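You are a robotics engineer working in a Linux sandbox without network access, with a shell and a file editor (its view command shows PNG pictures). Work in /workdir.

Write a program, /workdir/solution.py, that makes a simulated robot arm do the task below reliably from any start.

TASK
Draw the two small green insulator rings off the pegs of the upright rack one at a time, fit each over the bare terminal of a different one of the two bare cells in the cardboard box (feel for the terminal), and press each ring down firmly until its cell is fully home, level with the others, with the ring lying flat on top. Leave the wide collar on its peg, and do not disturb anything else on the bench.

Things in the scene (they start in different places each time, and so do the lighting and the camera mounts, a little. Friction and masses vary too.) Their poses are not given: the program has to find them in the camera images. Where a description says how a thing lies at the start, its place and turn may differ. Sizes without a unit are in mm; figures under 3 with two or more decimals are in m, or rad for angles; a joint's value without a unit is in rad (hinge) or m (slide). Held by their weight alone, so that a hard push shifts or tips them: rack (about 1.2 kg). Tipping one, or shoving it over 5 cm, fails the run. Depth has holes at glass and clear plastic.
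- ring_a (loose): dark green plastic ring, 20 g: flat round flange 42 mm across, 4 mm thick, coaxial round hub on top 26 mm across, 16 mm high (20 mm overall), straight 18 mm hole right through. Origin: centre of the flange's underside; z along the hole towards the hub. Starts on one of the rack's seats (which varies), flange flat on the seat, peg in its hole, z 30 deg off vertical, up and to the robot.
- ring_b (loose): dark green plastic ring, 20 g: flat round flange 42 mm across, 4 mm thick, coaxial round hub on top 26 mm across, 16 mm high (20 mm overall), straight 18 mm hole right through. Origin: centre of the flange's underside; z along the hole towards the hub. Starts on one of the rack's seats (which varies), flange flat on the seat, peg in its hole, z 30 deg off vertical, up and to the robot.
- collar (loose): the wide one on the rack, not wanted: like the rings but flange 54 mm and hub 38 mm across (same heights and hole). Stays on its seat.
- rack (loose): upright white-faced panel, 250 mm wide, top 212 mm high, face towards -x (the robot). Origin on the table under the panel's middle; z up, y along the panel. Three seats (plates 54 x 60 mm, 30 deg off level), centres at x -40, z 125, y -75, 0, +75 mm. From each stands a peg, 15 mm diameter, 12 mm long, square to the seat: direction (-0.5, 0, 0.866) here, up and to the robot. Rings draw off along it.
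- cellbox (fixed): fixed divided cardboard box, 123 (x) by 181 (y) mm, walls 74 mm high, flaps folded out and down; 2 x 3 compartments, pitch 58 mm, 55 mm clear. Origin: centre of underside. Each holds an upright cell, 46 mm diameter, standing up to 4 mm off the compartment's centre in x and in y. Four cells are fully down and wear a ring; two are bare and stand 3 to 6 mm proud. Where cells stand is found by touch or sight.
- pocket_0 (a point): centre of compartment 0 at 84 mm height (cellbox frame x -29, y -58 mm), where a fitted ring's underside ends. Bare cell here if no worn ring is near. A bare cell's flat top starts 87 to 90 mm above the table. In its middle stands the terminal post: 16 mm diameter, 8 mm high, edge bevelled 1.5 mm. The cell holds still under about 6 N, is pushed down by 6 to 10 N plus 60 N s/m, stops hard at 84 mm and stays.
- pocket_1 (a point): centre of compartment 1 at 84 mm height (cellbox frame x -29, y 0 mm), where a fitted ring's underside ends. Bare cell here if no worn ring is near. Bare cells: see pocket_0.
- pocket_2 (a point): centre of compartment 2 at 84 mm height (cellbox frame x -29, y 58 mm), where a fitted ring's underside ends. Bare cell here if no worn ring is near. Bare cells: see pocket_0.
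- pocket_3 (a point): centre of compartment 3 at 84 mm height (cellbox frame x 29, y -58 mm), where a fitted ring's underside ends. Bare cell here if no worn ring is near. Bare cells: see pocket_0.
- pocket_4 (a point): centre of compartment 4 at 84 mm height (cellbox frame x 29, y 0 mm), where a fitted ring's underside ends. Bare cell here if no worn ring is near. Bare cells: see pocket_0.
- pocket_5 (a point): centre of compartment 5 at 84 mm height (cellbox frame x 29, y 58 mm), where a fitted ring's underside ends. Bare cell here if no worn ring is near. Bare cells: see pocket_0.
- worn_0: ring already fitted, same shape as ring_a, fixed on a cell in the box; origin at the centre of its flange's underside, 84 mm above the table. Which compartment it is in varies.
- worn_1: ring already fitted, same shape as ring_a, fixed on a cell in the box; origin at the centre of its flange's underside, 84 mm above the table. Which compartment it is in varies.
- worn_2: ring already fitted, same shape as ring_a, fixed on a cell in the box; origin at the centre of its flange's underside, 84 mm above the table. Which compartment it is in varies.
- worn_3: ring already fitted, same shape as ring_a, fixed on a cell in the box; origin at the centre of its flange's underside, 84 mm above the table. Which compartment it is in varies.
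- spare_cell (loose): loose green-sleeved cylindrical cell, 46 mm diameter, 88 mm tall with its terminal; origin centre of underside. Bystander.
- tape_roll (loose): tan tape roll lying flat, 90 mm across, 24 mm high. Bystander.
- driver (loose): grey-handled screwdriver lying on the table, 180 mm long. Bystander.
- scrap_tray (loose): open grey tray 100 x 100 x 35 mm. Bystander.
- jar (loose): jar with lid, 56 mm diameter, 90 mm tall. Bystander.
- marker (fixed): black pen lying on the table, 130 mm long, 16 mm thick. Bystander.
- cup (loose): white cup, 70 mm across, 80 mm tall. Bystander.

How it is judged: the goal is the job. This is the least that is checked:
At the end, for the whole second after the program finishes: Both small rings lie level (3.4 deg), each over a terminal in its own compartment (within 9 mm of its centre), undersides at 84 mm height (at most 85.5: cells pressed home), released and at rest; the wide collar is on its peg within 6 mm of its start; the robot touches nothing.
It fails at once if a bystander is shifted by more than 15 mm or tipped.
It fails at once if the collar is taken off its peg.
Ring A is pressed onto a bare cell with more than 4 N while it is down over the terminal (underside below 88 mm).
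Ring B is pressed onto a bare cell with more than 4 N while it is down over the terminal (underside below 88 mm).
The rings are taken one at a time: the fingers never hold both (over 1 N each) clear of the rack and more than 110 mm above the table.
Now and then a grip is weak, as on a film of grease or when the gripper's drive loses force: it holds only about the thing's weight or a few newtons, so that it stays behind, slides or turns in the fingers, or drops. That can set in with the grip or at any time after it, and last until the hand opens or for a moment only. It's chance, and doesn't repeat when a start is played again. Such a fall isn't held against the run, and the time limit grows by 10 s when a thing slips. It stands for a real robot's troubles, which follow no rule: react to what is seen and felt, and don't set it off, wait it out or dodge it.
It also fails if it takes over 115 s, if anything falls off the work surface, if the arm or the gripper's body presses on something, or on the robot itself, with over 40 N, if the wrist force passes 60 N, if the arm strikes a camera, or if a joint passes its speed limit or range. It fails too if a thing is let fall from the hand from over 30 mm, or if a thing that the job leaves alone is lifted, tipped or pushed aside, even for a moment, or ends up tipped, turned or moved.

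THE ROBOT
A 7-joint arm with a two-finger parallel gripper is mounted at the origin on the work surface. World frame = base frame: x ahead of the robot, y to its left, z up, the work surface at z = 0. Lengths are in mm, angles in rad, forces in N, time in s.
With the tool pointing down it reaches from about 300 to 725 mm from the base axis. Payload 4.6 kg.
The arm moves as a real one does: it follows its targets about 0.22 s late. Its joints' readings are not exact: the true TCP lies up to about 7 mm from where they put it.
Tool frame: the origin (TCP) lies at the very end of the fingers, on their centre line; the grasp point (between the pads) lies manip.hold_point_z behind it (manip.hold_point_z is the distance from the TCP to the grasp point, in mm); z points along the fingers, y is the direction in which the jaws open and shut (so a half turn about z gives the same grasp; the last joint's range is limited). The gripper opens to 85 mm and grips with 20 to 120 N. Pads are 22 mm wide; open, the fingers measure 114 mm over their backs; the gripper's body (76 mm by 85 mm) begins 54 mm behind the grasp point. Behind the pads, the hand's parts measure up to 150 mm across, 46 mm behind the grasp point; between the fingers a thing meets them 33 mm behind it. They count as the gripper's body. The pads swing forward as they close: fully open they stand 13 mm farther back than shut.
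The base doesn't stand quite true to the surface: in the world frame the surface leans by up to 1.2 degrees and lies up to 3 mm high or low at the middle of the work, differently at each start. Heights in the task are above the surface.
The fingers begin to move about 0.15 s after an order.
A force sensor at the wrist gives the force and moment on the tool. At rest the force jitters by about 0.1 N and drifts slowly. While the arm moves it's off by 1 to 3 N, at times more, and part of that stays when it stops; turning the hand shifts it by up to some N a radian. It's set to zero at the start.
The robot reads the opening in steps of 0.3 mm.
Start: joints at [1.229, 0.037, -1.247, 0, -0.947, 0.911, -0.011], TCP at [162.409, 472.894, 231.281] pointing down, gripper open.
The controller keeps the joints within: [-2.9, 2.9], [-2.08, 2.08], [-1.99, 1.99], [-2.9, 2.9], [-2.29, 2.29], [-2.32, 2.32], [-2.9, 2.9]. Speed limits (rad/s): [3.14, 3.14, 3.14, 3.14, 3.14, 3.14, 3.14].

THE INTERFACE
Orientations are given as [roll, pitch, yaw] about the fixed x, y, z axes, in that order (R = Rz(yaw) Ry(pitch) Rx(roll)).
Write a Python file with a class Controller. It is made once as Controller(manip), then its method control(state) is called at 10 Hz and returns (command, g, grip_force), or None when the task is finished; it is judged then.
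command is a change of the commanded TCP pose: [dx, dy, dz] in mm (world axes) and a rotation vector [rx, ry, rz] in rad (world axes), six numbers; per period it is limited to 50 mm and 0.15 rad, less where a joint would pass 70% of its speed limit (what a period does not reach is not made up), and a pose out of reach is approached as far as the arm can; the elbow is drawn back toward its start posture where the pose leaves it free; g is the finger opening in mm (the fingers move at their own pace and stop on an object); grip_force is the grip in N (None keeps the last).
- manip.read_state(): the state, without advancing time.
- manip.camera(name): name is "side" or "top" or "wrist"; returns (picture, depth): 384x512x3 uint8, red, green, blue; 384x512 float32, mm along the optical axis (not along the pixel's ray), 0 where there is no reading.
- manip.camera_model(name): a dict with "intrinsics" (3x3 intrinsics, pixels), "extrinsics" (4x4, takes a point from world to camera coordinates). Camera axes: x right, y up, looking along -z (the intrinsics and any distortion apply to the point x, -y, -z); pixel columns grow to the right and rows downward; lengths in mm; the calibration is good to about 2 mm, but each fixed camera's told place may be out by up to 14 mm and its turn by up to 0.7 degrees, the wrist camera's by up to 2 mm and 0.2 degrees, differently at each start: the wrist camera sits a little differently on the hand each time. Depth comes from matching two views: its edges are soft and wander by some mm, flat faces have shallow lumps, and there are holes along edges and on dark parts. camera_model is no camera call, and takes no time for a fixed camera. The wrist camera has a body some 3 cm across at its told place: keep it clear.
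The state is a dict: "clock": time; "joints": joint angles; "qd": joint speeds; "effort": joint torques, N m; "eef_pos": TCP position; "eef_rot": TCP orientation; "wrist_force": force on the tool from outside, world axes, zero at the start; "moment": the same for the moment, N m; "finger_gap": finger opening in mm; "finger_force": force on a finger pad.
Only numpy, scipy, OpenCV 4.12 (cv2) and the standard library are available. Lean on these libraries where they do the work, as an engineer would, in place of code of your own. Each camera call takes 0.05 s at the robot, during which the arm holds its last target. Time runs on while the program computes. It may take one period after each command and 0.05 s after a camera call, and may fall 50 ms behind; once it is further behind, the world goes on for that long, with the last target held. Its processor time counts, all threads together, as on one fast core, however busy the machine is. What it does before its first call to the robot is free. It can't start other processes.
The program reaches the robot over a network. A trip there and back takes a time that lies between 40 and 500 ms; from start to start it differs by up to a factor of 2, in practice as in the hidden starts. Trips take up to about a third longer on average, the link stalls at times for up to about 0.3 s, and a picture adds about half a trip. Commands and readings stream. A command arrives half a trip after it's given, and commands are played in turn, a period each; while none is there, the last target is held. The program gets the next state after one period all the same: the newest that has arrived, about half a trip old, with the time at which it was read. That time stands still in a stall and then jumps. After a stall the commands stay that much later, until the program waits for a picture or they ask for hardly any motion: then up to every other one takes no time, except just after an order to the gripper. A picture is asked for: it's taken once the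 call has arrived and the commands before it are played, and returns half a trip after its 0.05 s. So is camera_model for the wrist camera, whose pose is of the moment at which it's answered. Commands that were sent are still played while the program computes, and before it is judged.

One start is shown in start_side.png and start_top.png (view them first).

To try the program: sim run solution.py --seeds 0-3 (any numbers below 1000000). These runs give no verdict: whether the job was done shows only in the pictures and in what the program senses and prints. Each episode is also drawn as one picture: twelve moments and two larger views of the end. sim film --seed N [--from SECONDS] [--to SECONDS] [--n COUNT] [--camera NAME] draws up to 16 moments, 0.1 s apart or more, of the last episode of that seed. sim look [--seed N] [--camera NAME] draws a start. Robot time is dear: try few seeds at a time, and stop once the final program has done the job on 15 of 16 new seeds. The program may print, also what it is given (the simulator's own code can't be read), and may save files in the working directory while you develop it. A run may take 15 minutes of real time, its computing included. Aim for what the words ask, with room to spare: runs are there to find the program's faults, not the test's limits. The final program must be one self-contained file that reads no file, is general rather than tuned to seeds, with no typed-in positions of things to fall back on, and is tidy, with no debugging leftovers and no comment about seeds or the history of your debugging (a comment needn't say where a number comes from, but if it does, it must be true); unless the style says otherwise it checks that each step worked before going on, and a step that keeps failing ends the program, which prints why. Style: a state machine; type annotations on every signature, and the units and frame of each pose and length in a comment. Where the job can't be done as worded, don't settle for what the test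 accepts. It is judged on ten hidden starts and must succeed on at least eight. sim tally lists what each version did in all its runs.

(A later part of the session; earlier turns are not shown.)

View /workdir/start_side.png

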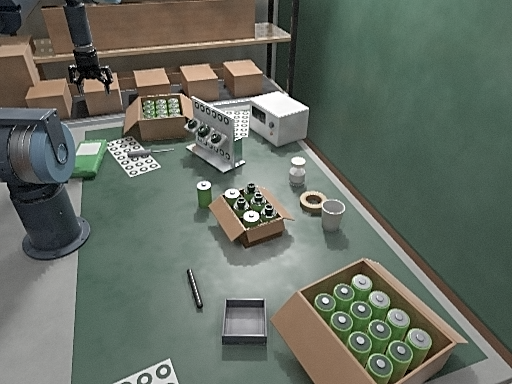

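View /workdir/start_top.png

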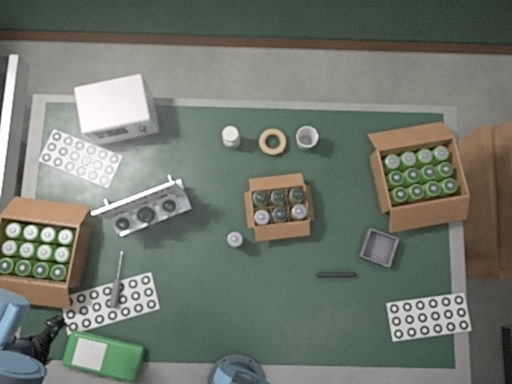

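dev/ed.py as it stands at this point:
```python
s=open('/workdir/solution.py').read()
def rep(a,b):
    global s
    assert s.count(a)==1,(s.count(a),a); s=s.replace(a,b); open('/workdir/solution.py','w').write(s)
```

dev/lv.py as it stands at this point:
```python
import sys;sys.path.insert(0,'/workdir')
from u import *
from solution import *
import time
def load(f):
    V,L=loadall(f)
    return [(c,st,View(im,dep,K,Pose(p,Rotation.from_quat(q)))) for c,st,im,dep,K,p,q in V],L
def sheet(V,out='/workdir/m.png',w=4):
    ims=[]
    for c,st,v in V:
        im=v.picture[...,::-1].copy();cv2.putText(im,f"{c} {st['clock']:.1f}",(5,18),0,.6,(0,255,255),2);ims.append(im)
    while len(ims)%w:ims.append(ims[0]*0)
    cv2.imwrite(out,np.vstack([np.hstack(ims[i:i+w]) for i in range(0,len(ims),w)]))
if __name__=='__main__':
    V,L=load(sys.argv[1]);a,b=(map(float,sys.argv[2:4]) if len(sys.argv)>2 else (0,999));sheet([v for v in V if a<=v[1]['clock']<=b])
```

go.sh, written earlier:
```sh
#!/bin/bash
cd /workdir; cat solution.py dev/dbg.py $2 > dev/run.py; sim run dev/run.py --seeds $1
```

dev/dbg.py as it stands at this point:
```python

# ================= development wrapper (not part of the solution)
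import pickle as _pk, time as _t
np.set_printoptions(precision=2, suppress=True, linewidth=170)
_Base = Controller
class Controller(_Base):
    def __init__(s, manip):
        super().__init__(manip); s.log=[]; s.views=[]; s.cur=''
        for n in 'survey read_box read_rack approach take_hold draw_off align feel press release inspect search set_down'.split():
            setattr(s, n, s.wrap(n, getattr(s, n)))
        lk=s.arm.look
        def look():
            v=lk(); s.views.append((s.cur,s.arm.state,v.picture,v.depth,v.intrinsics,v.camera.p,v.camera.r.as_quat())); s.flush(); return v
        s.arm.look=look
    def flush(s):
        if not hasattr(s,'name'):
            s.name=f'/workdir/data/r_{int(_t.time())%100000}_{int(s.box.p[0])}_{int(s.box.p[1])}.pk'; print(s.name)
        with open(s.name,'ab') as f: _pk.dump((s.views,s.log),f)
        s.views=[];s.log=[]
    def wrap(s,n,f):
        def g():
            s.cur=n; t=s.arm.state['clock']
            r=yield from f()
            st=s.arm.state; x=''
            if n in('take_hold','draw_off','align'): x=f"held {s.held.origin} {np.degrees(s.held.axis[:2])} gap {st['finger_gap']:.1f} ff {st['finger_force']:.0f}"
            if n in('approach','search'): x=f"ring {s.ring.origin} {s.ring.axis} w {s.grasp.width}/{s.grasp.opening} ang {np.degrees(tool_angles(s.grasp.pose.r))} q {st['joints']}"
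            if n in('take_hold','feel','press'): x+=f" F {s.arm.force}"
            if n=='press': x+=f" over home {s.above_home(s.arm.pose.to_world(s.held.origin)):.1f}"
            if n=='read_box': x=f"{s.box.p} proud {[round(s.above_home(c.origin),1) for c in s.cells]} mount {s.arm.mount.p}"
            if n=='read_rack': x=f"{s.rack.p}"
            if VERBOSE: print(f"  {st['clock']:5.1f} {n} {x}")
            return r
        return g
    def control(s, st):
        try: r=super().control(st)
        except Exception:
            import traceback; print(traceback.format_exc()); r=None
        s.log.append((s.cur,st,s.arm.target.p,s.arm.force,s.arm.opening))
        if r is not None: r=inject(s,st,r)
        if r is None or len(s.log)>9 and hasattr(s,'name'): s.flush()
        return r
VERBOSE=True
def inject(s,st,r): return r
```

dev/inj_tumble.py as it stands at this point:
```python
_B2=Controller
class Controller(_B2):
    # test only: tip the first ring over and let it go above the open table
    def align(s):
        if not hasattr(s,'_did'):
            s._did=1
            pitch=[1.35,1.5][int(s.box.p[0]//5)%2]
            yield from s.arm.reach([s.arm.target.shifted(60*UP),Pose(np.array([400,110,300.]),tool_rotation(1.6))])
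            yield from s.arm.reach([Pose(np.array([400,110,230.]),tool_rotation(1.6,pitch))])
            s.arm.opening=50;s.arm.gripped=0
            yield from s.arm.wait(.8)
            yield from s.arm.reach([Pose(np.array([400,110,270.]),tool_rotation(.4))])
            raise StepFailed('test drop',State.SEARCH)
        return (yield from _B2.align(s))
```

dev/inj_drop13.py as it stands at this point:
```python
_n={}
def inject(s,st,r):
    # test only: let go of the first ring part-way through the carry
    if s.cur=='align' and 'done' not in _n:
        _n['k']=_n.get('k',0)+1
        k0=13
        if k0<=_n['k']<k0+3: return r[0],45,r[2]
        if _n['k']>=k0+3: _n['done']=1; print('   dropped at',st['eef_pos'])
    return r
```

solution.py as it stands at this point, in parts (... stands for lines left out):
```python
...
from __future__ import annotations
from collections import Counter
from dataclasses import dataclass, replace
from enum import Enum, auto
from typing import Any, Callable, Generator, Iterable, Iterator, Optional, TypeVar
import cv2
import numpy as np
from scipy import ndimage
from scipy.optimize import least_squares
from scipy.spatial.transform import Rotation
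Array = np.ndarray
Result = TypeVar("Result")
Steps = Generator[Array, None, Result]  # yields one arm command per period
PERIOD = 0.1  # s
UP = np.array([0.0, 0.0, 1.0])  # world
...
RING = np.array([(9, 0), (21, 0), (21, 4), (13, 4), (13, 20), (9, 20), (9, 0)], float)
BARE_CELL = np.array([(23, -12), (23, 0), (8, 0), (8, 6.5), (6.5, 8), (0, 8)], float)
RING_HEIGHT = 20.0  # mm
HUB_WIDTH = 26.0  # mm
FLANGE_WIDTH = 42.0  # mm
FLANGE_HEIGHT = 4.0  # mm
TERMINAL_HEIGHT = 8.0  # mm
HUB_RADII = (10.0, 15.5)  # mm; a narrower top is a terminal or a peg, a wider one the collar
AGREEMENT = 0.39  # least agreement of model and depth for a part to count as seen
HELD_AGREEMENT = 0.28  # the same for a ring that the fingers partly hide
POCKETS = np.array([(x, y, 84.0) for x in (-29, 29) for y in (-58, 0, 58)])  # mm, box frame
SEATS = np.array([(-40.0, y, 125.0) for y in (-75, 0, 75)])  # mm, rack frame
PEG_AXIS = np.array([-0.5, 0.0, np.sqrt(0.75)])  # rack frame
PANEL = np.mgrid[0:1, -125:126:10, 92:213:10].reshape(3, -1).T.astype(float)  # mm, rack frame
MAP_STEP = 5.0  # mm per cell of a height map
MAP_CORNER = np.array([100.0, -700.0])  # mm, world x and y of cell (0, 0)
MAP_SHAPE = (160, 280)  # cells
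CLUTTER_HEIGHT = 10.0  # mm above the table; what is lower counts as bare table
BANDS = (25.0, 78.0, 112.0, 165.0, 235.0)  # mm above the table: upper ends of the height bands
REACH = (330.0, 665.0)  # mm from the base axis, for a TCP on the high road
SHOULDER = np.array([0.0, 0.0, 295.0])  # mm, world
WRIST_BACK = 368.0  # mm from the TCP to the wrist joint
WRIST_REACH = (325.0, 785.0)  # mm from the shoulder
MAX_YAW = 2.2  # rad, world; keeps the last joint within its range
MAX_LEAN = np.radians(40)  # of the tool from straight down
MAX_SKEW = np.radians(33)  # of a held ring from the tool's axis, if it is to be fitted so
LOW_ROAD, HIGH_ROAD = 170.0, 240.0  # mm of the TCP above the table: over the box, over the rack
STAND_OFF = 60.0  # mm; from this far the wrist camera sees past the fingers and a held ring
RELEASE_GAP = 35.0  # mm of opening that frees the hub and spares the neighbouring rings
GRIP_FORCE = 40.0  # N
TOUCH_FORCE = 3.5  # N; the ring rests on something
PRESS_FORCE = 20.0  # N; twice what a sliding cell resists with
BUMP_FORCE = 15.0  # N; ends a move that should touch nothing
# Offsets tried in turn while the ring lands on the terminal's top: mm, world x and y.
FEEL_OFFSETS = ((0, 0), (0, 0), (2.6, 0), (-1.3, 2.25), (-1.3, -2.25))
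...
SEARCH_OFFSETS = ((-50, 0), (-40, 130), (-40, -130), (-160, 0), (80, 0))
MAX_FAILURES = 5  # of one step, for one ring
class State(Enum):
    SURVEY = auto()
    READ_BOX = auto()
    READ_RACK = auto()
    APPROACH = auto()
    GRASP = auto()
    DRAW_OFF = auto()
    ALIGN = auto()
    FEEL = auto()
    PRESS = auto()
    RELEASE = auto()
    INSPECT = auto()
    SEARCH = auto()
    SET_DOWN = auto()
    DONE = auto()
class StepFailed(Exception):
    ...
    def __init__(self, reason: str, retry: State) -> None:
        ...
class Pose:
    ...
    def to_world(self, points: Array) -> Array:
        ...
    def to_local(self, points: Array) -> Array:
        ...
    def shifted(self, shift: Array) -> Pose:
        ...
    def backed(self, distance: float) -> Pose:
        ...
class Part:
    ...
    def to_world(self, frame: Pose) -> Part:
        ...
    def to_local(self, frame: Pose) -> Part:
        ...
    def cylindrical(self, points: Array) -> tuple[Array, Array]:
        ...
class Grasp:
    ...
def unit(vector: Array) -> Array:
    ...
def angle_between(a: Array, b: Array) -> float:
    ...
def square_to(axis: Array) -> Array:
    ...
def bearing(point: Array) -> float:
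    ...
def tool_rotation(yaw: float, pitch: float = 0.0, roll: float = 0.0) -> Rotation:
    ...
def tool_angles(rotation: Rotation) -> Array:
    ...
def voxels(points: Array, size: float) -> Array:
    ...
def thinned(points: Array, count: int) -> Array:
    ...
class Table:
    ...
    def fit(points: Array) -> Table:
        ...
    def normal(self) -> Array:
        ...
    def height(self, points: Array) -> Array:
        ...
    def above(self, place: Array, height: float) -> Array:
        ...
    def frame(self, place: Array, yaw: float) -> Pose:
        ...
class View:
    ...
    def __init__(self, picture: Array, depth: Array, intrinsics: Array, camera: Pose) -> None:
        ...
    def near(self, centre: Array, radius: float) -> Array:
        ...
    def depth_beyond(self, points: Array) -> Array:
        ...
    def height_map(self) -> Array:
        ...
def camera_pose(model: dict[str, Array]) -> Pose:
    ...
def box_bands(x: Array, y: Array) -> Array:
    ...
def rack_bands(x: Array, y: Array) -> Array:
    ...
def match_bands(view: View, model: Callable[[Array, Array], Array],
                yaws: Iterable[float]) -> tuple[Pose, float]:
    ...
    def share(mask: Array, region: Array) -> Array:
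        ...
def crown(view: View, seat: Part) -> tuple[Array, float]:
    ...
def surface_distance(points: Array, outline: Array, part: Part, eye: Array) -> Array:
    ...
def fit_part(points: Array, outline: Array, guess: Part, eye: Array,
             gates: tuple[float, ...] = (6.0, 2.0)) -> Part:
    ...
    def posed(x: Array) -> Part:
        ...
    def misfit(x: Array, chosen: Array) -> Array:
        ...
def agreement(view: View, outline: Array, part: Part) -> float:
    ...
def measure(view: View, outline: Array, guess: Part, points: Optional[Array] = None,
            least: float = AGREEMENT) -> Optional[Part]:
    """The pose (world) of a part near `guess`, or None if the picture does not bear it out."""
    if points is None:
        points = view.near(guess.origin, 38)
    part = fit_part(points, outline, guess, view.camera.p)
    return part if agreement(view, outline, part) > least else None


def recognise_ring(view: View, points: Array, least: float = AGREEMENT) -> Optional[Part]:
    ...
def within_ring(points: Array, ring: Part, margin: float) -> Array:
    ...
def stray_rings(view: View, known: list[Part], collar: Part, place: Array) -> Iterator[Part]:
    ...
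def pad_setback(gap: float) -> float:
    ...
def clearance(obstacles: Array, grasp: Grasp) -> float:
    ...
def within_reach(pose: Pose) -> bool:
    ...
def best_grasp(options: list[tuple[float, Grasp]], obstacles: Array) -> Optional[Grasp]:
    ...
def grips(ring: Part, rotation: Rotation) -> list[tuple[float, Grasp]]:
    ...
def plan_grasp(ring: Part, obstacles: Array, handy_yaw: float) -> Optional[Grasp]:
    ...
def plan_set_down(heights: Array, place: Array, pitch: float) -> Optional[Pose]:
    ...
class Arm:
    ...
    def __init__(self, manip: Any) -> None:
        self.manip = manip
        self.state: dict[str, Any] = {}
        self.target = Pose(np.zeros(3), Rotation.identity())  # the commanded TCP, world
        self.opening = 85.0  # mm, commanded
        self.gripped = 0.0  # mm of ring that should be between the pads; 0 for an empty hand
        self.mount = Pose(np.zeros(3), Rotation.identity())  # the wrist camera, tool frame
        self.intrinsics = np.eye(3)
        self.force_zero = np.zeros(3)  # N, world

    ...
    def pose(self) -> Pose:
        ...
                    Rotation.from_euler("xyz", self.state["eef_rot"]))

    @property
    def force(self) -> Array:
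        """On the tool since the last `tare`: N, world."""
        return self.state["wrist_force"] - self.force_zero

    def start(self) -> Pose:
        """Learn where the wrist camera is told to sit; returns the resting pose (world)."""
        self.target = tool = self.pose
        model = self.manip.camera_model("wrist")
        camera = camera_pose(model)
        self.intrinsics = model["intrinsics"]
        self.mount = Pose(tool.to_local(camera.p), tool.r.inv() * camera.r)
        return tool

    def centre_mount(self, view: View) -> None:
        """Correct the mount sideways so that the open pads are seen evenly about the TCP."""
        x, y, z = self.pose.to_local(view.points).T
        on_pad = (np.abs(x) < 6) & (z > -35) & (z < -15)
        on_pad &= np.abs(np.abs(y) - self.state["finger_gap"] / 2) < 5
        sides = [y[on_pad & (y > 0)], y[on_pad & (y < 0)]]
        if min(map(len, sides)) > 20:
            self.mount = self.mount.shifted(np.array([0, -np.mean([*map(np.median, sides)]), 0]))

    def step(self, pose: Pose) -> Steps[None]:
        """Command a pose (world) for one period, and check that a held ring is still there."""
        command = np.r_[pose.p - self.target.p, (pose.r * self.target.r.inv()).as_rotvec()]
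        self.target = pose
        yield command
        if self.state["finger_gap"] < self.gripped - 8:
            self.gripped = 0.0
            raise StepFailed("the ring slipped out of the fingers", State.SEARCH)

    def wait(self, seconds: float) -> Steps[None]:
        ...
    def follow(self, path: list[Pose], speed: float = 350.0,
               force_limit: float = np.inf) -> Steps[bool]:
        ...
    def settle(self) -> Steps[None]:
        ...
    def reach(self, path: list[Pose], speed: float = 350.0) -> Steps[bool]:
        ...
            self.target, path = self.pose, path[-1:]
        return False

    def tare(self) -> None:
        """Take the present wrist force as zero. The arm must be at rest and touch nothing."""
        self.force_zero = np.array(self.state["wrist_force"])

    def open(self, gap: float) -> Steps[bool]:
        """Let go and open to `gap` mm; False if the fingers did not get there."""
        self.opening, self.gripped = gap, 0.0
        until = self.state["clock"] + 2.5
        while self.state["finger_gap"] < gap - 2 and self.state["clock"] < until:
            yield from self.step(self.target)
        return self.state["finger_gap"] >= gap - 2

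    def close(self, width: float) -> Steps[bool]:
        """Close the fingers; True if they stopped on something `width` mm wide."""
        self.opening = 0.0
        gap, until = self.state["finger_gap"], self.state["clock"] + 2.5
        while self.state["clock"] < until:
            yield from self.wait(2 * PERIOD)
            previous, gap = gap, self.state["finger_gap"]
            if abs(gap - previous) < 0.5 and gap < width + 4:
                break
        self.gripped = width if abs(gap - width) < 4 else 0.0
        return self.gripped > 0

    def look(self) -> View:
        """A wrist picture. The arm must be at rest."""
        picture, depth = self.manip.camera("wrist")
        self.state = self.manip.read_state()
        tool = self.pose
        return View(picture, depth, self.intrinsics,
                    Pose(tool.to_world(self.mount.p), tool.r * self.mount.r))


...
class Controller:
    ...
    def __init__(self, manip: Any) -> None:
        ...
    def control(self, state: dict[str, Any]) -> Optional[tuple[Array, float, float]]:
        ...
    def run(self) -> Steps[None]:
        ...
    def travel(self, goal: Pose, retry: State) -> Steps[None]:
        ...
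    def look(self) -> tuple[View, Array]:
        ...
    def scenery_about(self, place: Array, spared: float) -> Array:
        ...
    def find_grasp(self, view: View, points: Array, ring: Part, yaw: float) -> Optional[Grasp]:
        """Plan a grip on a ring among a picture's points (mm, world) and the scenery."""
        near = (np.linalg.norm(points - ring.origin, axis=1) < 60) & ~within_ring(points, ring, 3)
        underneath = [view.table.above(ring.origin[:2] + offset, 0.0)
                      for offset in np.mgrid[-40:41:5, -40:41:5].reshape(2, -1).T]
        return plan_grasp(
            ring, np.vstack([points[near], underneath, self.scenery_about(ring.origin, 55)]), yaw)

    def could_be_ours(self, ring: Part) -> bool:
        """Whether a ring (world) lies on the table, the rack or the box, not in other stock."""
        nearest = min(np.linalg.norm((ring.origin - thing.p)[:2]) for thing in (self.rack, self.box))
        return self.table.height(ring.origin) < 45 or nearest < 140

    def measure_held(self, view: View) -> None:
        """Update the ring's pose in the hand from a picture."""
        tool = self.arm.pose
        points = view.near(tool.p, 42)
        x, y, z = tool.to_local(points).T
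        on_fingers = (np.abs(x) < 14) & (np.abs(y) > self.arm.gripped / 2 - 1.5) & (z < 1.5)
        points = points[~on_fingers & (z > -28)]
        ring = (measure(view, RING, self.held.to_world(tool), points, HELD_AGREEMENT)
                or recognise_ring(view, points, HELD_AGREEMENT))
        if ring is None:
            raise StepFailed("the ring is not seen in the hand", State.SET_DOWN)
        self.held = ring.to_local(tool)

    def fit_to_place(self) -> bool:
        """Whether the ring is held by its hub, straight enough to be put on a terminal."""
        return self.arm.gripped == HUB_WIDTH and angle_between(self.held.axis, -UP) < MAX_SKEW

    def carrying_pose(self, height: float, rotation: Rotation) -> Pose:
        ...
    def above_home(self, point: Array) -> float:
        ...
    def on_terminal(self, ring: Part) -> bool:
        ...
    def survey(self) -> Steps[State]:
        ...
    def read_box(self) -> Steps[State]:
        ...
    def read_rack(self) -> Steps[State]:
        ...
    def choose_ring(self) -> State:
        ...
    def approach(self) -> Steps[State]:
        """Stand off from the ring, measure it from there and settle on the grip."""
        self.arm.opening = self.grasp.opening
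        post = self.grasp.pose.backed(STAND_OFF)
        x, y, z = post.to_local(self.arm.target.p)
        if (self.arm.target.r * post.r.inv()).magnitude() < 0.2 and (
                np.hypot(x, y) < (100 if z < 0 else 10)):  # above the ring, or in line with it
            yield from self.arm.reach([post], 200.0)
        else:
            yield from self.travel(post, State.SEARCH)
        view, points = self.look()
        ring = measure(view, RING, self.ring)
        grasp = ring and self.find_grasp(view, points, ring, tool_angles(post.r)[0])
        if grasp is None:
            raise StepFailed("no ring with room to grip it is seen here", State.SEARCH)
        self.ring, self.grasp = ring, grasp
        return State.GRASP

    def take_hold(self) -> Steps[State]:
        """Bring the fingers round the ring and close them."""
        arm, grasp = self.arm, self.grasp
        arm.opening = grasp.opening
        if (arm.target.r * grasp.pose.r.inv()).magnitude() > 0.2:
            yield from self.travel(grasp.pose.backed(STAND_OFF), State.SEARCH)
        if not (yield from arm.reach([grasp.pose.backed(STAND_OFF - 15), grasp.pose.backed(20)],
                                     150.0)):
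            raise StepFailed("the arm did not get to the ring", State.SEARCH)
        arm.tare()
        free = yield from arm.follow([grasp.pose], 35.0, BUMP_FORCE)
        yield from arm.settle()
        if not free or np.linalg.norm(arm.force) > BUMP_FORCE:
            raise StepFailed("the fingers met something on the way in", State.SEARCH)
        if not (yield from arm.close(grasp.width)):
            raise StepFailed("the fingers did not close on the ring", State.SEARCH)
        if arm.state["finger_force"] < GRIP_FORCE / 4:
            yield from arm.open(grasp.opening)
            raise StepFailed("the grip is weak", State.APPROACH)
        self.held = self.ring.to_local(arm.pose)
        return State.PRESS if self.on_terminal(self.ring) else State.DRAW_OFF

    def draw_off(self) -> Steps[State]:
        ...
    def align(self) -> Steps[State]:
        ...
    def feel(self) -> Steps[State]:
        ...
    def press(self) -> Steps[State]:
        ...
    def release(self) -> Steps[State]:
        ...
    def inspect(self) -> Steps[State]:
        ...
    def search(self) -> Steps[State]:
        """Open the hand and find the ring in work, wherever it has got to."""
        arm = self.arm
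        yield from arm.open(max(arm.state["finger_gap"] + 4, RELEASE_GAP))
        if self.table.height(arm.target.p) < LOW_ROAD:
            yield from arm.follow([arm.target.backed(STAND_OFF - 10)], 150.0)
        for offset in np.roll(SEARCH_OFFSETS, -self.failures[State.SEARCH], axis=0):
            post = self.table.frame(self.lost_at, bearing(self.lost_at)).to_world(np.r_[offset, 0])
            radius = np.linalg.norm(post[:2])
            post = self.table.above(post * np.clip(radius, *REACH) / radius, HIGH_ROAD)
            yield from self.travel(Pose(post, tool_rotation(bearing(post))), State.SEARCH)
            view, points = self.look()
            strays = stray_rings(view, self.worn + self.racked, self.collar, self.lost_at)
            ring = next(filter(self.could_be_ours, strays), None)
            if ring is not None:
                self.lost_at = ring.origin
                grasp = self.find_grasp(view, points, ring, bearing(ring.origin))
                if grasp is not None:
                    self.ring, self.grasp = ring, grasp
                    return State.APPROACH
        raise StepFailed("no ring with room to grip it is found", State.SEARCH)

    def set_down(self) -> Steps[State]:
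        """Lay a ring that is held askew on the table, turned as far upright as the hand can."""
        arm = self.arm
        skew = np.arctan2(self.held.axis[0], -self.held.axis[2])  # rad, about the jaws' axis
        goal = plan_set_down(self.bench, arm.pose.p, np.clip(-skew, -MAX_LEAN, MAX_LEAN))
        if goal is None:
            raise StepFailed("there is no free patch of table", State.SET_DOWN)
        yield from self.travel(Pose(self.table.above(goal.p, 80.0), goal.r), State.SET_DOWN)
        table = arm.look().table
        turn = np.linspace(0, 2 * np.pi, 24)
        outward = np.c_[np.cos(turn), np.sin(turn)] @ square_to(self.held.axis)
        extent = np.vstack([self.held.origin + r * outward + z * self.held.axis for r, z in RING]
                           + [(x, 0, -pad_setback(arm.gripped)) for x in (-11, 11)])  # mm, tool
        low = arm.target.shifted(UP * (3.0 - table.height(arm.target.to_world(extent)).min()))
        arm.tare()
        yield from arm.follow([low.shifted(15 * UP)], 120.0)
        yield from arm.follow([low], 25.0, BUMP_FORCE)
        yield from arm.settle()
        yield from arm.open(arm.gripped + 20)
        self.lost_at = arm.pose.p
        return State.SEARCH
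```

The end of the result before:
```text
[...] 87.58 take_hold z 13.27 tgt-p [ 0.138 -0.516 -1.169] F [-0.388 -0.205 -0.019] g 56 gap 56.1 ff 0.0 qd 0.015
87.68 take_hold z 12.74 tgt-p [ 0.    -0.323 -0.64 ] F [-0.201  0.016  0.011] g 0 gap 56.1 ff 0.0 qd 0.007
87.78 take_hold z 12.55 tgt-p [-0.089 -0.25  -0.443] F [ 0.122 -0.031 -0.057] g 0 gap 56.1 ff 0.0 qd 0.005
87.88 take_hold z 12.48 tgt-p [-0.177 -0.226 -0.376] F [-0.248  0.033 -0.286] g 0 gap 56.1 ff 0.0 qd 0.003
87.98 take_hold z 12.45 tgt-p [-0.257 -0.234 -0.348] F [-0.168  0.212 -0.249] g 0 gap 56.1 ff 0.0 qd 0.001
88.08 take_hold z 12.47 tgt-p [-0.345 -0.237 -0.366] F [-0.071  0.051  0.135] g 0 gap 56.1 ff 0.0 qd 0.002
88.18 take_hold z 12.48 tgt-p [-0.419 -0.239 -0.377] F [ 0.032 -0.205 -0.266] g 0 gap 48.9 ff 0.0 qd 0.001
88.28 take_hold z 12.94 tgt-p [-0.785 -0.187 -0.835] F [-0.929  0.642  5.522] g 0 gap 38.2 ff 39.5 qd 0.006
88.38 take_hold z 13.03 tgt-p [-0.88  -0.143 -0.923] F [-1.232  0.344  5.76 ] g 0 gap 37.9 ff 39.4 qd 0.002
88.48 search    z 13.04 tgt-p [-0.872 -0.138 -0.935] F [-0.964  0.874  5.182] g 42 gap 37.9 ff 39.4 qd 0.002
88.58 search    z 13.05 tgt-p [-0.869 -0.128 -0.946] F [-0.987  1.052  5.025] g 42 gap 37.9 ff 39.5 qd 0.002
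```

```bash
cd /workdir/dev; python3 - <<'E'
import ed
from ed import rep
def between(a,b,new):
    s=ed.s;i=s.index(a);j=s.index(b,i);rep(s[i:j],new)
rep("RELEASE_GAP = 35.0","SHUT_GAP = 21.0  # mm; closing no further, a finger that slips off the hub cannot drag the rack\nRELEASE_GAP = 35.0")
rep("        self.gripped = 0.0  # mm of ring that should be between the pads; 0 for an empty hand\n","        self.holding = False  # whether a ring should be between the pads\n")
rep('''        if self.state["finger_gap"] < self.gripped - 8:
            self.gripped = 0.0
''','''        if self.holding and self.empty:
            self.holding = False
''')
rep('''    def start(self)''','''    @property
    def gap(self) -> float:
        """Between the pads as last read, mm."""
        return float(self.state["finger_gap"])

    @property
    def empty(self) -> bool:
        """Whether the fingers have closed as far as they are ever told to."""
        return self.gap < SHUT_GAP + 1.2

    def start(self)''')
between('''    def open(self''','''    def look(self) -> View''','''    def open(self, gap: float) -> Steps[bool]:
        """Let go and open to `gap` mm; False if the fingers did not get there."""
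        self.opening, self.holding = gap, False
        until = self.state["clock"] + 2.5
        while self.gap < gap - 2 and self.state["clock"] < until:
            yield from self.step(self.target)
        return self.gap >= gap - 2

    def close(self) -> Steps[bool]:
        """Close the fingers; True if they stopped on something."""
        self.opening = SHUT_GAP
        opened, until = self.gap, self.state["clock"] + 2.5
        while self.state["clock"] < until:
            previous = self.gap
            yield from self.wait(2 * PERIOD)
            if abs(self.gap - previous) < 0.5 and self.gap < opened - 2:
                break
        self.holding = not self.empty
        return self.holding

''')
rep('self.state["finger_gap"] / 2) < 5','self.gap / 2) < 5')
rep("self.arm.gripped / 2 - 1.5","self.arm.gap / 2 - 1.5")
rep("self.arm.gripped == HUB_WIDTH and","self.arm.gap < HUB_WIDTH + 2 and")
rep("arm.close(grasp.width)","arm.close()")
rep("pad_setback(arm.gripped)","pad_setback(arm.gap)")
rep("arm.open(arm.gripped + 20)","arm.open(self.grasp.width + 20)")
rep('''arm.open(max(arm.state["finger_gap"] + 4, RELEASE_GAP))''','''arm.open(max(arm.opening, self.grasp.opening))''')
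rep('''        ring = measure(view, RING, self.ring)
        grasp = ring and''','''        ring = measure(view, RING, self.ring) or self.find_stray(view, self.ring.origin, 25.0)
        grasp = ring and''')
between('    def could_be_ours','    def measure_held','''    def find_stray(self, view: View, place: Array, radius: float) -> Optional[Part]:
        """The ring in work, if it is seen within `radius` mm of `place` (mm, world)."""
        for ring in stray_rings(view, self.worn + self.racked, self.collar, place):
            # Things up off the table away from the rack and the box belong to other stock.
            aside = min(np.linalg.norm((ring.origin - thing.p)[:2])
                        for thing in (self.rack, self.box)) > 140
            if np.linalg.norm(ring.origin - place) < radius and not (
                    aside and self.table.height(ring.origin) > 45):
                return ring
        return None

''')
rep('''            strays = stray_rings(view, self.worn + self.racked, self.collar, self.lost_at)
            ring = next(filter(self.could_be_ours, strays), None)
''','''            ring = self.find_stray(view, self.lost_at, np.inf)
''')
E
sed -i 's/s.arm.gripped=0/s.arm.holding=False/' inj_tumble.py
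python3 - <<'E'
s=open('dbg.py').read()
s=s.replace("s.cur=n; t=s.arm.state['clock']","s.cur=n; t=s.arm.state['clock']; r0=getattr(s,'ring',None)")
s=s.replace("            if n in('take_hold','feel'","            if n=='approach': x+=f' moved {s.ring.origin-r0.origin}'\n            if n in('take_hold','feel'")
open('dbg.py','w').write(s)
E
cat > t8.py <<'E'
from lv import *
import solution
V,L=load('../data/r_14756*')
C=Controller(None);C.rack=V[0][2].table.frame(np.array([680,210.]),.27)
for c,st,v in V:
    if c in('draw_off',):continue
    C.arm.state=st;C.arm.look=lambda:v;_,P=C.look()
g=Part(np.array([562.66,206.22,-3.28]),UP)
r=fit_part(v.near(g.origin,38),RING,g,v.camera.p);print(r,agreement(v,RING,r),v.table.height(r.origin))
def spy(options,obst):
    res=[(clearance(obst,g),within_reach(g.pose),within_reach(g.pose.backed(60).shifted(140*UP)),c,g) for c,g in options]
    res.sort(key=lambda x:-x[0])
    for room,a,b,c,g in res[:6]:
        print('  ',round(room,1),a,b,round(c,1),g.width,g.opening,np.degrees(tool_angles(g.pose.r)),np.degrees(angle_between(r.to_local(g.pose).axis,-UP)).round())
    return real(options,obst)
real=best_grasp;solution.best_grasp=spy
print(C.find_grasp(v,P,r,.3))
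E
python3 t8.py
```

```text
Part(origin=array([564.502, 208.073,   0.081]), axis=array([-0.024,  0.029,  0.999])) 0.5673501152848113 -1.3270090717754353
   8.1 True True 3.6 26.0 33.0 [ 10.794 -23.573  -2.081] 23.0
   8.1 True True 3.0 26.0 40.0 [ 10.794 -23.573  -2.081] 23.0
   8.0 True True 3.7 26.0 33.0 [ 30.885 -22.852  -2.349] 23.0
   7.9 True True 4.1 26.0 33.0 [ 31.24  -30.345  -2.508] 30.0
   7.9 True True 3.1 26.0 40.0 [ 30.885 -22.852  -2.349] 23.0
   7.8 True True 4.0 26.0 33.0 [ 11.111 -31.068  -2.227] 30.0
Grasp(pose=Pose(p=array([570.219, 210.54 ,  10.241]), r=Rotation.from_matrix(array([[ 0.859,  0.341,  0.382],
                            [ 0.327, -0.939,  0.104],
                            [ 0.394,  0.036, -0.918]]))), width=26.0, opening=40.0)
```

```bash
cd /workdir/dev; python3 - <<'E'
from ed import rep
rep('''        points = view.near(guess.origin, 38)
''','''        points = view.near(guess.origin, 38)
        points = points[view.table.height(points) > 1.5]
''')
E
cd ..; dev/go.sh 20-23
```

```text
seed 20: ran (60.31 s, 2.39 s of it while the program computed)
  peaks (forces smoothed over 0.04 s; joint_speed as a share of its limit): {'wrist_N': 22.83, 'joint_speed': 0.31}
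  printed:
        0.2 survey 
    /workdir/data/r_15038_500_-185.pk
        5.2 read_box [ 505.   -170.      5.95] proud [4.6, 5.4] mount [  85.08   -2.49 -141.98]
        8.6 read_rack [590.   340.     3.86]
       10.7 approach ring [553.63 320.53 126.13] [-0.5  -0.17  0.85] w 26.0/40.0 ang [ 18.75 -31.89   0.  ] q [ 0.64 -0.26 -1.75 -0.16 -0.81  0.33  0.32] moved [-0.33 -0.13 -0.36]
       14.6 take_hold held [-0.59  0.23  6.  ] [ 0.07 -0.01] gap 24.6 ff 39 F [0.09 0.09 0.43]
       17.3 draw_off held [-0.99 -0.43  5.93] [0.66 0.44] gap 24.6 ff 39
       20.6 align held [-1.02 -0.26  5.85] [0.72 0.2 ] gap 24.6 ff 39
       24.6 feel  F [-0.09 -0.07  0.45]
       28.8 press  F [-4.16  1.39 22.05] over home 0.0
       30.5 release 
    32.4 s: ring home, +0.1 mm from the others' level, leaning 0.2 deg
       32.4 inspect 
       36.0 approach ring [527.43 391.89 124.99] [-0.5  -0.17  0.85] w 26.0/40.0 ang [ 18.6  -31.78   0.  ] q [ 0.82 -0.17 -1.69 -0.25 -0.78  0.37  0.51] moved [-0.22  1.24  0.06]
       39.8 take_hold held [-0.61  0.29  6.02] [ 0.07 -0.02] gap 24.6 ff 39 F [-0.9  -0.78  0.91]
       42.6 draw_off held [-1.13 -0.36  8.78] [0.34 0.03] gap 24.3 ff 40
       46.5 align held [-1.15 -0.38  8.75] [ 0.34 -0.15] gap 24.3 ff 40
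       50.4 feel  F [-0.07  0.11 -0.19]
       55.1 press  F [-4.91  2.95 22.25] over home -0.4
       56.8 release 
    58.7 s: ring home, -0.1 mm from the others' level, leaning 0.5 deg
       58.7 inspect 
    Both rings are fitted and their cells are home.
seed 21: ran (62.22 s, 2.48 s of it while the program computed)
  peaks (forces smoothed over 0.04 s; joint_speed as a share of its limit): {'wrist_N': 23.17, 'joint_speed': 0.34}
  printed:
        0.2 survey 
    /workdir/data/r_15037_480_-140.pk
        4.7 read_box [ 470.   -155.      9.36] proud [6.2, 5.7] mount [  85.08   -2.37 -141.97]
        7.9 read_rack [570.   290.     6.57]
       10.0 approach ring [521.5  220.35 130.36] [-0.51 -0.01  0.86] w 26.0/40.0 ang [  1.58 -30.61   0.  ] q [ 0.69 -0.43 -1.87 -0.32 -0.94  0.34  0.68] moved [-0.42 -1.   -0.08]
       13.7 take_hold held [-0.44  0.24  5.99] [ 0.06 -0.01] gap 24.6 ff 39 F [-2.53 -1.96  7.5 ]
       16.2 draw_off held [-1.12 -0.08  6.05] [0.54 0.14] gap 24.6 ff 39
       19.3 align held [-1.24 -0.17  5.96] [ 0.88 -0.05] gap 24.6 ff 39
       23.1 feel  F [ 0.15 -0.19 -0.14]
       27.8 press  F [-4.84  2.76 21.35] over home -0.7
       29.4 release 
    31.0 s: ring home, -0.3 mm from the others' level, leaning 0.2 deg
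       31.0 inspect 
       34.3 approach ring [517.48 296.21 129.8 ] [-0.5  -0.02  0.86] w 26.0/40.0 ang [  2.1  -30.21   0.  ] q [ 0.85 -0.27 -1.76 -0.39 -0.88  0.42  0.85] moved [-0.7  -0.09 -0.23]
    38.7 s, GRASP: the grip is weak
       40.3 approach ring [517.87 296.49 129.98] [-0.51 -0.02  0.86] w 26.0/40.0 ang [  2.37 -30.73   0.  ] q [ 0.85 -0.28 -1.77 -0.39 -0.87  0.42  0.85] moved [0.39 0.28 0.18]
       43.9 take_hold held [-0.44  0.27  5.99] [ 0.06 -0.01] gap 24.6 ff 39 F [-3.58 -0.13  5.07]
       46.5 draw_off held [-1.29 -0.    6.07] [ 0.99 -0.42] gap 24.6 ff 39
       49.4 align held [-1.19  0.06  6.19] [ 0.71 -0.18] gap 24.6 ff 39
       53.1 feel  F [ 0.2   0.2  -0.16]
       57.4 press  F [-4.96  1.36 22.61] over home -0.0
       59.0 release 
    60.7 s: ring home, +0.2 mm from the others' level, leaning 0.2 deg
       60.7 inspect 
    Both rings are fitted and their cells are home.
seed 22: ran (57.13 s, 2.35 s of it while the program computed)
  peaks (forces smoothed over 0.04 s; joint_speed as a share of its limit): {'wrist_N': 22.82, 'joint_speed': 0.3}
  printed:
        0.2 survey 
    /workdir/data/r_15038_615_-195.pk
        5.2 read_box [ 620.   -195.      3.45] proud [6.2, 4.2] mount [  85.08   -2.49 -141.94]
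        8.3 read_rack [680.   255.     3.04]
       10.2 approach ring [634.81 237.24 125.44] [-0.47 -0.22  0.85] w 26.0/40.0 ang [ 24.71 -31.24   0.  ] q [ 0.3  -0.15 -1.66  0.07 -0.76  0.35 -0.13] moved [-0.45  0.26 -0.36]
       13.9 take_hold held [-0.87  0.05  6.11] [0.09 0.01] gap 24.6 ff 39 F [-1.78 -0.57  1.93]
       16.5 draw_off held [-1.69  0.13  5.94] [ 0.93 -0.25] gap 24.6 ff 39
       19.4 align held [-1.64  0.02  5.97] [ 0.9  -0.23] gap 24.6 ff 39
       23.1 feel  F [-0.14  0.13 -0.45]
       27.8 press  F [-4.11  0.93 19.27] over home 0.1
       29.4 release 
    31.1 s: ring home, +0.0 mm from the others' level, leaning 0.5 deg
       31.1 inspect 
       34.4 approach ring [603.03 306.36 125.3 ] [-0.47 -0.22  0.86] w 26.0/40.0 ang [ 24.93 -30.94   0.  ] q [ 0.49 -0.15 -1.67 -0.04 -0.76  0.34  0.08] moved [-0.6   1.55  0.27]
       38.1 take_hold held [-0.93  0.19  6.13] [ 0.1 -0. ] gap 24.6 ff 39 F [-0.61 -0.05  0.99]
       40.6 draw_off held [-1.21  0.02  6.06] [ 0.53 -0.2 ] gap 24.6 ff 39
       44.0 align held [-1.18 -0.04  6.14] [ 0.47 -0.33] gap 24.6 ff 39
       47.7 feel  F [-0.01 -0.62  0.06]
       52.3 press  F [-5.65  1.5  21.3 ] over home -0.2
       53.9 release 
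    55.6 s: ring home, +0.3 mm from the others' level, leaning 0.3 deg
       55.6 inspect 
    Both rings are fitted and their cells are home.
seed 23: ran (57.38 s, 2.33 s of it while the program computed)
  peaks (forces smoothed over 0.04 s; joint_speed as a share of its limit): {'wrist_N': 20.62, 'joint_speed': 0.29}
  printed:
        0.2 survey 
    /workdir/data/r_15038_560_-200.pk
        5.1 read_box [ 560.   -190.      9.75] proud [4.1, 4.8] mount [  85.08   -2.46 -141.94]
        8.2 read_rack [700.   180.     9.28]
       10.3 approach ring [646.26 107.11 132.46] [-0.52  0.04  0.85] w 26.0/40.0 ang [ -4.79 -31.54   0.  ] q [ 0.31 -0.19 -1.69 -0.21 -0.79  0.36  0.42] moved [-0.28 -1.    0.1 ]
       14.1 take_hold held [-0.65  0.33  6.05] [ 0.09 -0.01] gap 24.6 ff 39 F [-1.25 -0.03  2.26]
       16.8 draw_off held [-1.27  0.18  5.96] [0.49 0.07] gap 24.6 ff 39
       19.9 align held [-1.2   0.08  6.03] [0.39 0.27] gap 24.6 ff 39
       23.7 feel  F [0.09 0.1  0.2 ]
       28.0 press  F [-3.83  1.71 19.79] over home 0.0
       29.7 release 
    31.4 s: ring home, +0.1 mm from the others' level, leaning 0.3 deg
       31.4 inspect 
       34.8 approach ring [650.98 183.01 131.63] [-0.53  0.05  0.85] w 26.0/40.0 ang [ -4.94 -31.84   0.  ] q [ 0.47 -0.09 -1.61 -0.28 -0.76  0.41  0.59] moved [-0.1   0.61 -0.18]
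       38.5 take_hold held [-0.64  0.41  6.09] [ 0.08 -0.03] gap 24.6 ff 39 F [-1.41 -0.16  1.43]
       41.1 draw_off held [-1.    0.11  5.98] [0.95 0.29] gap 24.6 ff 39
       44.2 align held [-1.02 -0.01  5.92] [0.99 0.24] gap 24.6 ff 39
       47.9 feel  F [-0.23 -0.12 -0.19]
       52.4 press  F [-4.54  1.42 20.14] over home 0.1
       54.1 release 
    55.8 s: ring home, +0.2 mm from the others' level, leaning 0.7 deg
       55.8 inspect 
    Both rings are fitted and their cells are home.
seed 20 drawn, picture: /workdir/pics/film_34_20.png
seed 21 drawn, picture: /workdir/pics/film_34_21.png
seed 22 drawn, picture: /workdir/pics/film_34_22.png
seed 23 drawn, picture: /workdir/pics/film_34_23.png
4 run
```

```bash
cd /workdir/dev; python3 - <<'E'
from ed import rep
rep('''        """Whether the fingers have closed as far as they are ever told to."""
        return self.gap < SHUT_GAP + 1.2''','''        """Whether the fingers have closed as far as they are ever told to, on nothing."""
        return self.gap < SHUT_GAP + 1.2 and self.state["finger_force"] < 0.5''')
s=open('dbg.py').read()
s=s.replace("VERBOSE=True","""VERBOSE=True
_ag=[];_m=measure
def measure(view,outline,guess,points=None,least=AGREEMENT):
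    r=_m(view,outline,guess,points,least)
    return r""") if False else s
E
cat > inj_late.py <<'E'
_n={}
def inject(s,st,r):
    # test only: let go of the first ring as it is lowered to the cell
    if s.cur=='feel' and 'done' not in _n:
        _n['k']=_n.get('k',0)+1
        k0=[2,8][int(s.box.p[0]//5)%2]
        if k0<=_n['k']<k0+2: return r[0],34,r[2]
        if _n['k']>=k0+2: _n['done']=1; print('   dropped at',st['eef_pos'],k0)
    return r
E
cd ..; dev/go.sh 9 dev/inj_drop13.py; dev/go.sh 24-25 dev/inj_late.py
```

```text
seed 9: stopped at 115.01 s: out of time (115.01 s, 4.47 s of it while the program computed)
  peaks (forces smoothed over 0.04 s; joint_speed as a share of its limit): {'wrist_N': 20.88, 'joint_speed': 0.65}
  printed:
        0.2 survey 
    /workdir/data/r_15126_635_-165.pk
        5.4 read_box [ 620.   -175.      4.22] proud [5.0, 4.2] mount [  85.08   -3.06 -141.97]
        8.8 read_rack [680.   210.     3.36]
       10.8 approach ring [628.56 202.46 126.66] [-0.5  -0.13  0.86] w 26.0/40.0 ang [ 15.18 -30.96   0.  ] q [ 0.32 -0.21 -1.71 -0.02 -0.78  0.33  0.05] moved [-0.22  0.1  -0.07]
       14.6 take_hold held [-0.8   0.15  6.05] [0.09 0.  ] gap 24.6 ff 39 F [-2.54 -0.89  2.36]
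       17.4 draw_off held [-1.53  0.02  5.69] [ 1.14 -0.02] gap 25.6 ff 7
       dropped at [600.22 -31.39 243.24]
    19.6 s, ALIGN: the ring slipped out of the fingers
       22.9 search ring [ 620.86 -141.14   99.17] [ 0.34 -0.32 -0.88] w 36.373066958946424/43.373066958946424 ang [-51.56   9.8    4.75] q [-0.36  0.33 -0.93 -0.   -0.79  1.09 -0.01]
       25.9 approach ring [ 620.42 -140.44   98.4 ] [ 0.34 -0.32 -0.88] w 36.373066958946424/43.373066958946424 ang [-51.63   9.84   4.74] q [-0.37  0.67 -0.73  0.16 -0.63  1.21  0.57] moved [-0.44  0.7  -0.76]
       30.3 take_hold held [-14.19   0.14   2.47] [34.87 -0.01] gap 32.3 ff 36 F [0.02 0.98 4.46]
       33.3 draw_off held [-14.48   0.59   3.31] [36.65  0.27] gap 32.0 ff 36
       39.9 set_down 
       44.8 search ring [ 439.06 -165.18   25.47] [ 0.85  0.28 -0.45] w 42.0/56.0 ang [18.41 11.93 -0.  ] q [-0.36 -0.14 -1.32  0.   -1.26  0.7  -0.01]
       49.0 approach ring [ 437.73 -163.8    24.43] [ 0.85  0.26 -0.45] w 42.0/56.0 ang [17.26 12.02 -0.  ] q [-0.24  0.24 -1.37 -0.11 -0.93  0.77 -0.57] moved [-1.33  1.38 -1.04]
       54.4 take_hold held [-2.09  0.1  -9.47] [55.33  0.03] gap 37.4 ff 38 F [0.09 0.02 4.8 ]
       57.2 draw_off held [-2.2   0.21 -8.99] [55.41 -0.6 ] gap 37.4 ff 39
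       63.5 set_down 
       68.4 search ring [ 430.47 -168.24    5.06] [-0.01  0.02  1.  ] w 26.0/40.0 ang [-20.    -0.72  -0.69] q [-0.36 -0.13 -1.32  0.   -1.28  0.68 -0.01]
       72.6 approach ring [ 429.56 -166.74    4.82] [-0.01  0.01  1.  ] w 26.0/40.0 ang [-20.    -0.56  -0.66] q [-0.37 -0.04 -1.65 -0.01 -0.98  0.53 -0.02] moved [-0.92  1.5  -0.24]
       77.9 take_hold held [-0.13  0.22  5.82] [ 0.09 -0.04] gap 24.6 ff 39 F [-0.71  0.13  3.26]
       80.7 draw_off held [-0.54  0.08  5.88] [ 0.37 -0.57] gap 24.6 ff 39
       83.2 align held [-0.48  0.14  5.94] [ 0.1  -0.33] gap 24.6 ff 39
       87.2 feel  F [-0.24  0.11 -0.1 ]
       91.6 press  F [-4.39  2.12 20.49] over home 0.2
       93.4 release 
    95.4 s: ring home, +0.2 mm from the others' level, leaning 0.1 deg
       95.4 inspect 
       99.1 approach ring [607.39 275.38 126.21] [-0.5  -0.14  0.86] w 26.0/40.0 ang [ 15.5  -30.97   0.  ] q [ 0.51 -0.17 -1.69 -0.13 -0.78  0.34  0.25] moved [-0.24  1.24  0.35]
      103.0 take_hold held [-0.85  0.27  5.95] [ 0.15 -0.05] gap 24.6 ff 39 F [0.1  0.6  1.95]
      105.8 draw_off held [-1.01 -0.04  5.78] [ 0.89 -0.1 ] gap 24.6 ff 39
      109.2 align held [-1.13 -0.02  5.82] [ 0.99 -0.34] gap 24.6 ff 39
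      113.2 feel  F [-0.04  0.11 -0.24]
seed 9 drawn, picture: /workdir/pics/film_35_9.png
1 run
seed 24: ran (67.56 s, 2.84 s of it while the program computed)
  peaks (forces smoothed over 0.04 s; joint_speed as a share of its limit): {'wrist_N': 29.5, 'joint_speed': 0.37}
  printed:
        0.2 survey 
    /workdir/data/r_15231_470_-160.pk
        4.9 read_box [ 485.  -175.    -0.2] proud [5.6, 3.7] mount [  85.08   -0.88 -141.97]
        8.0 read_rack [515.  145.    8.1]
       10.0 approach ring [471.46 130.56 130.45] [-0.53 -0.09  0.84] w 26.0/40.0 ang [ 10.   -32.46   0.  ] q [ 0.38 -0.7  -1.98 -0.1  -1.3   0.05  0.2 ] moved [-0.6  -0.2  -0.28]
       13.9 take_hold held [-0.68  0.19  5.94] [ 0.09 -0.01] gap 24.8 ff 40 F [-2.42 -1.92  6.45]
       16.6 draw_off held [-0.64 -0.14  6.01] [ 0.42 -0.02] gap 24.8 ff 40
       20.7 align held [-0.62 -0.18  6.  ] [0.43 0.07] gap 24.8 ff 40
       dropped at [ 456.48 -175.68  138.92] 8
    22.3 s, FEEL: the ring slipped out of the fingers
       26.4 search ring [ 456.92 -175.59   87.99] [-0.03 -0.02  1.  ] w 26.0/40.0 ang [-20.    -1.11   1.37] q [-0.38 -0.14 -1.38 -0.   -1.06  0.84 -0.01]
       28.9 approach ring [ 455.83 -175.94   87.73] [-0.03 -0.01  1.  ] w 26.0/40.0 ang [-20.01  -1.69   1.12] q [-0.41 -0.02 -1.46  0.03 -0.95  0.73 -0.05] moved [-1.09 -0.34 -0.26]
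       32.7 take_hold held [-0.37  0.18  5.96] [0.07 0.01] gap 24.8 ff 39 F [ 0.55 -0.58  4.  ]
       35.9 press  F [-5.06  2.21 25.93] over home 0.4
       37.6 release 
    39.3 s: ring home, -0.1 mm from the others' level, leaning 1.1 deg
       39.3 inspect 
       42.5 approach ring [460.58 206.19 131.67] [-0.53 -0.1   0.84] w 26.0/40.0 ang [ 10.42 -32.44   0.  ] q [ 0.69 -0.65 -1.97 -0.25 -1.18  0.18  0.51] moved [-0.13  1.08  0.05]
       46.4 take_hold held [-0.56  0.27  5.94] [ 0.07 -0.02] gap 24.8 ff 40 F [-1.98 -1.63  8.13]
       49.0 draw_off held [-0.69 -0.21  5.99] [0.61 0.13] gap 24.8 ff 39
       53.3 align held [-0.6  -0.23  6.03] [0.3 0.3] gap 24.8 ff 39
       58.8 feel  F [0.09 0.27 0.18]
       62.6 press  F [-9.11  3.39 27.96] over home 0.0
       64.3 release 
    66.0 s: ring home, -0.1 mm from the others' level, leaning 0.2 deg
       66.0 inspect 
    Both rings are fitted and their cells are home.
seed 25: ran (70.64 s, 3.01 s of it while the program computed)
  peaks (forces smoothed over 0.04 s; joint_speed as a share of its limit): {'wrist_N': 22.97, 'joint_speed': 0.31}
  printed:
        0.2 survey 
    /workdir/data/r_15231_595_-170.pk
        5.1 read_box [ 610.   -170.      6.11] proud [6.1, 3.4] mount [  85.09   -0.99 -142.01]
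        8.5 read_rack [655.   275.     5.58]
       10.7 approach ring [629.07 186.22 128.13] [-0.49 -0.13  0.86] w 26.0/40.0 ang [ 15.21 -30.83   0.  ] q [ 0.28 -0.22 -1.71 -0.   -0.79  0.33  0.01] moved [-0.66 -1.93 -0.73]
    15.1 s, GRASP: the grip is weak
       16.9 approach ring [629.37 186.15 128.23] [-0.5  -0.13  0.86] w 26.0/40.0 ang [ 15.1 -31.1   0. ] q [ 0.29 -0.24 -1.75 -0.01 -0.78  0.32  0.03] moved [ 0.3  -0.06  0.09]
       20.9 take_hold held [-0.57  0.06  5.98] [0.07 0.01] gap 25.4 ff 18 F [-0.   -0.18 -0.43]
       23.4 draw_off held [-0.89  0.02  5.97] [1.05 0.11] gap 25.4 ff 18
       26.5 align held [-0.84 -0.02  6.14] [0.85 0.39] gap 25.4 ff 18
       dropped at [ 629.2  -228.46  176.8 ] 2
    27.5 s, FEEL: the ring slipped out of the fingers
       30.5 search ring [ 629.45 -231.4    95.49] [-0.    0.01  1.  ] w 26.0/40.0 ang [-20.    -0.37  -0.72] q [-0.36  0.43 -0.82 -0.   -0.74  1.15 -0.01]
       32.9 approach ring [ 629.09 -231.77   94.75] [-0.01  0.02  1.  ] w 26.0/40.0 ang [-20.    -0.62  -0.79] q [-0.35  0.59 -0.82 -0.01 -0.64  1.09 -0.  ] moved [-0.36 -0.37 -0.74]
       36.7 take_hold held [0.02 0.12 5.76] [0.03 0.01] gap 24.6 ff 39 F [ 0.46 -0.3   3.15]
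       40.8 press  F [-7.3   2.71 20.58] over home -0.2
       42.5 release 
    44.5 s: ring home, -0.0 mm from the others' level, leaning 0.3 deg
       44.5 inspect 
       48.0 approach ring [609.28 259.57 127.97] [-0.49 -0.14  0.86] w 26.0/40.0 ang [ 15.57 -30.82   0.  ] q [ 0.48 -0.19 -1.69 -0.11 -0.78  0.34  0.22] moved [-0.21 -0.72 -0.75]
       51.9 take_hold held [-0.74  0.19  6.01] [ 0.08 -0.01] gap 24.6 ff 39 F [-0.58  0.07  1.05]
       54.4 draw_off held [-0.96 -0.08  6.  ] [0.62 0.26] gap 24.6 ff 39
       57.5 align held [-1.07  0.09  5.91] [0.82 0.41] gap 24.6 ff 39
       61.4 feel  F [-0.16 -0.23  0.68]
       65.6 press  F [-5.69  0.56 19.84] over home 0.1
       67.3 release 
    69.0 s: ring home, +0.1 mm from the others' level, leaning 0.4 deg
       69.0 inspect 
    Both rings are fitted and their cells are home.
seed 24 drawn, picture: /workdir/pics/film_37_24.png
seed 25 drawn, picture: /workdir/pics/film_37_25.png
2 run
```

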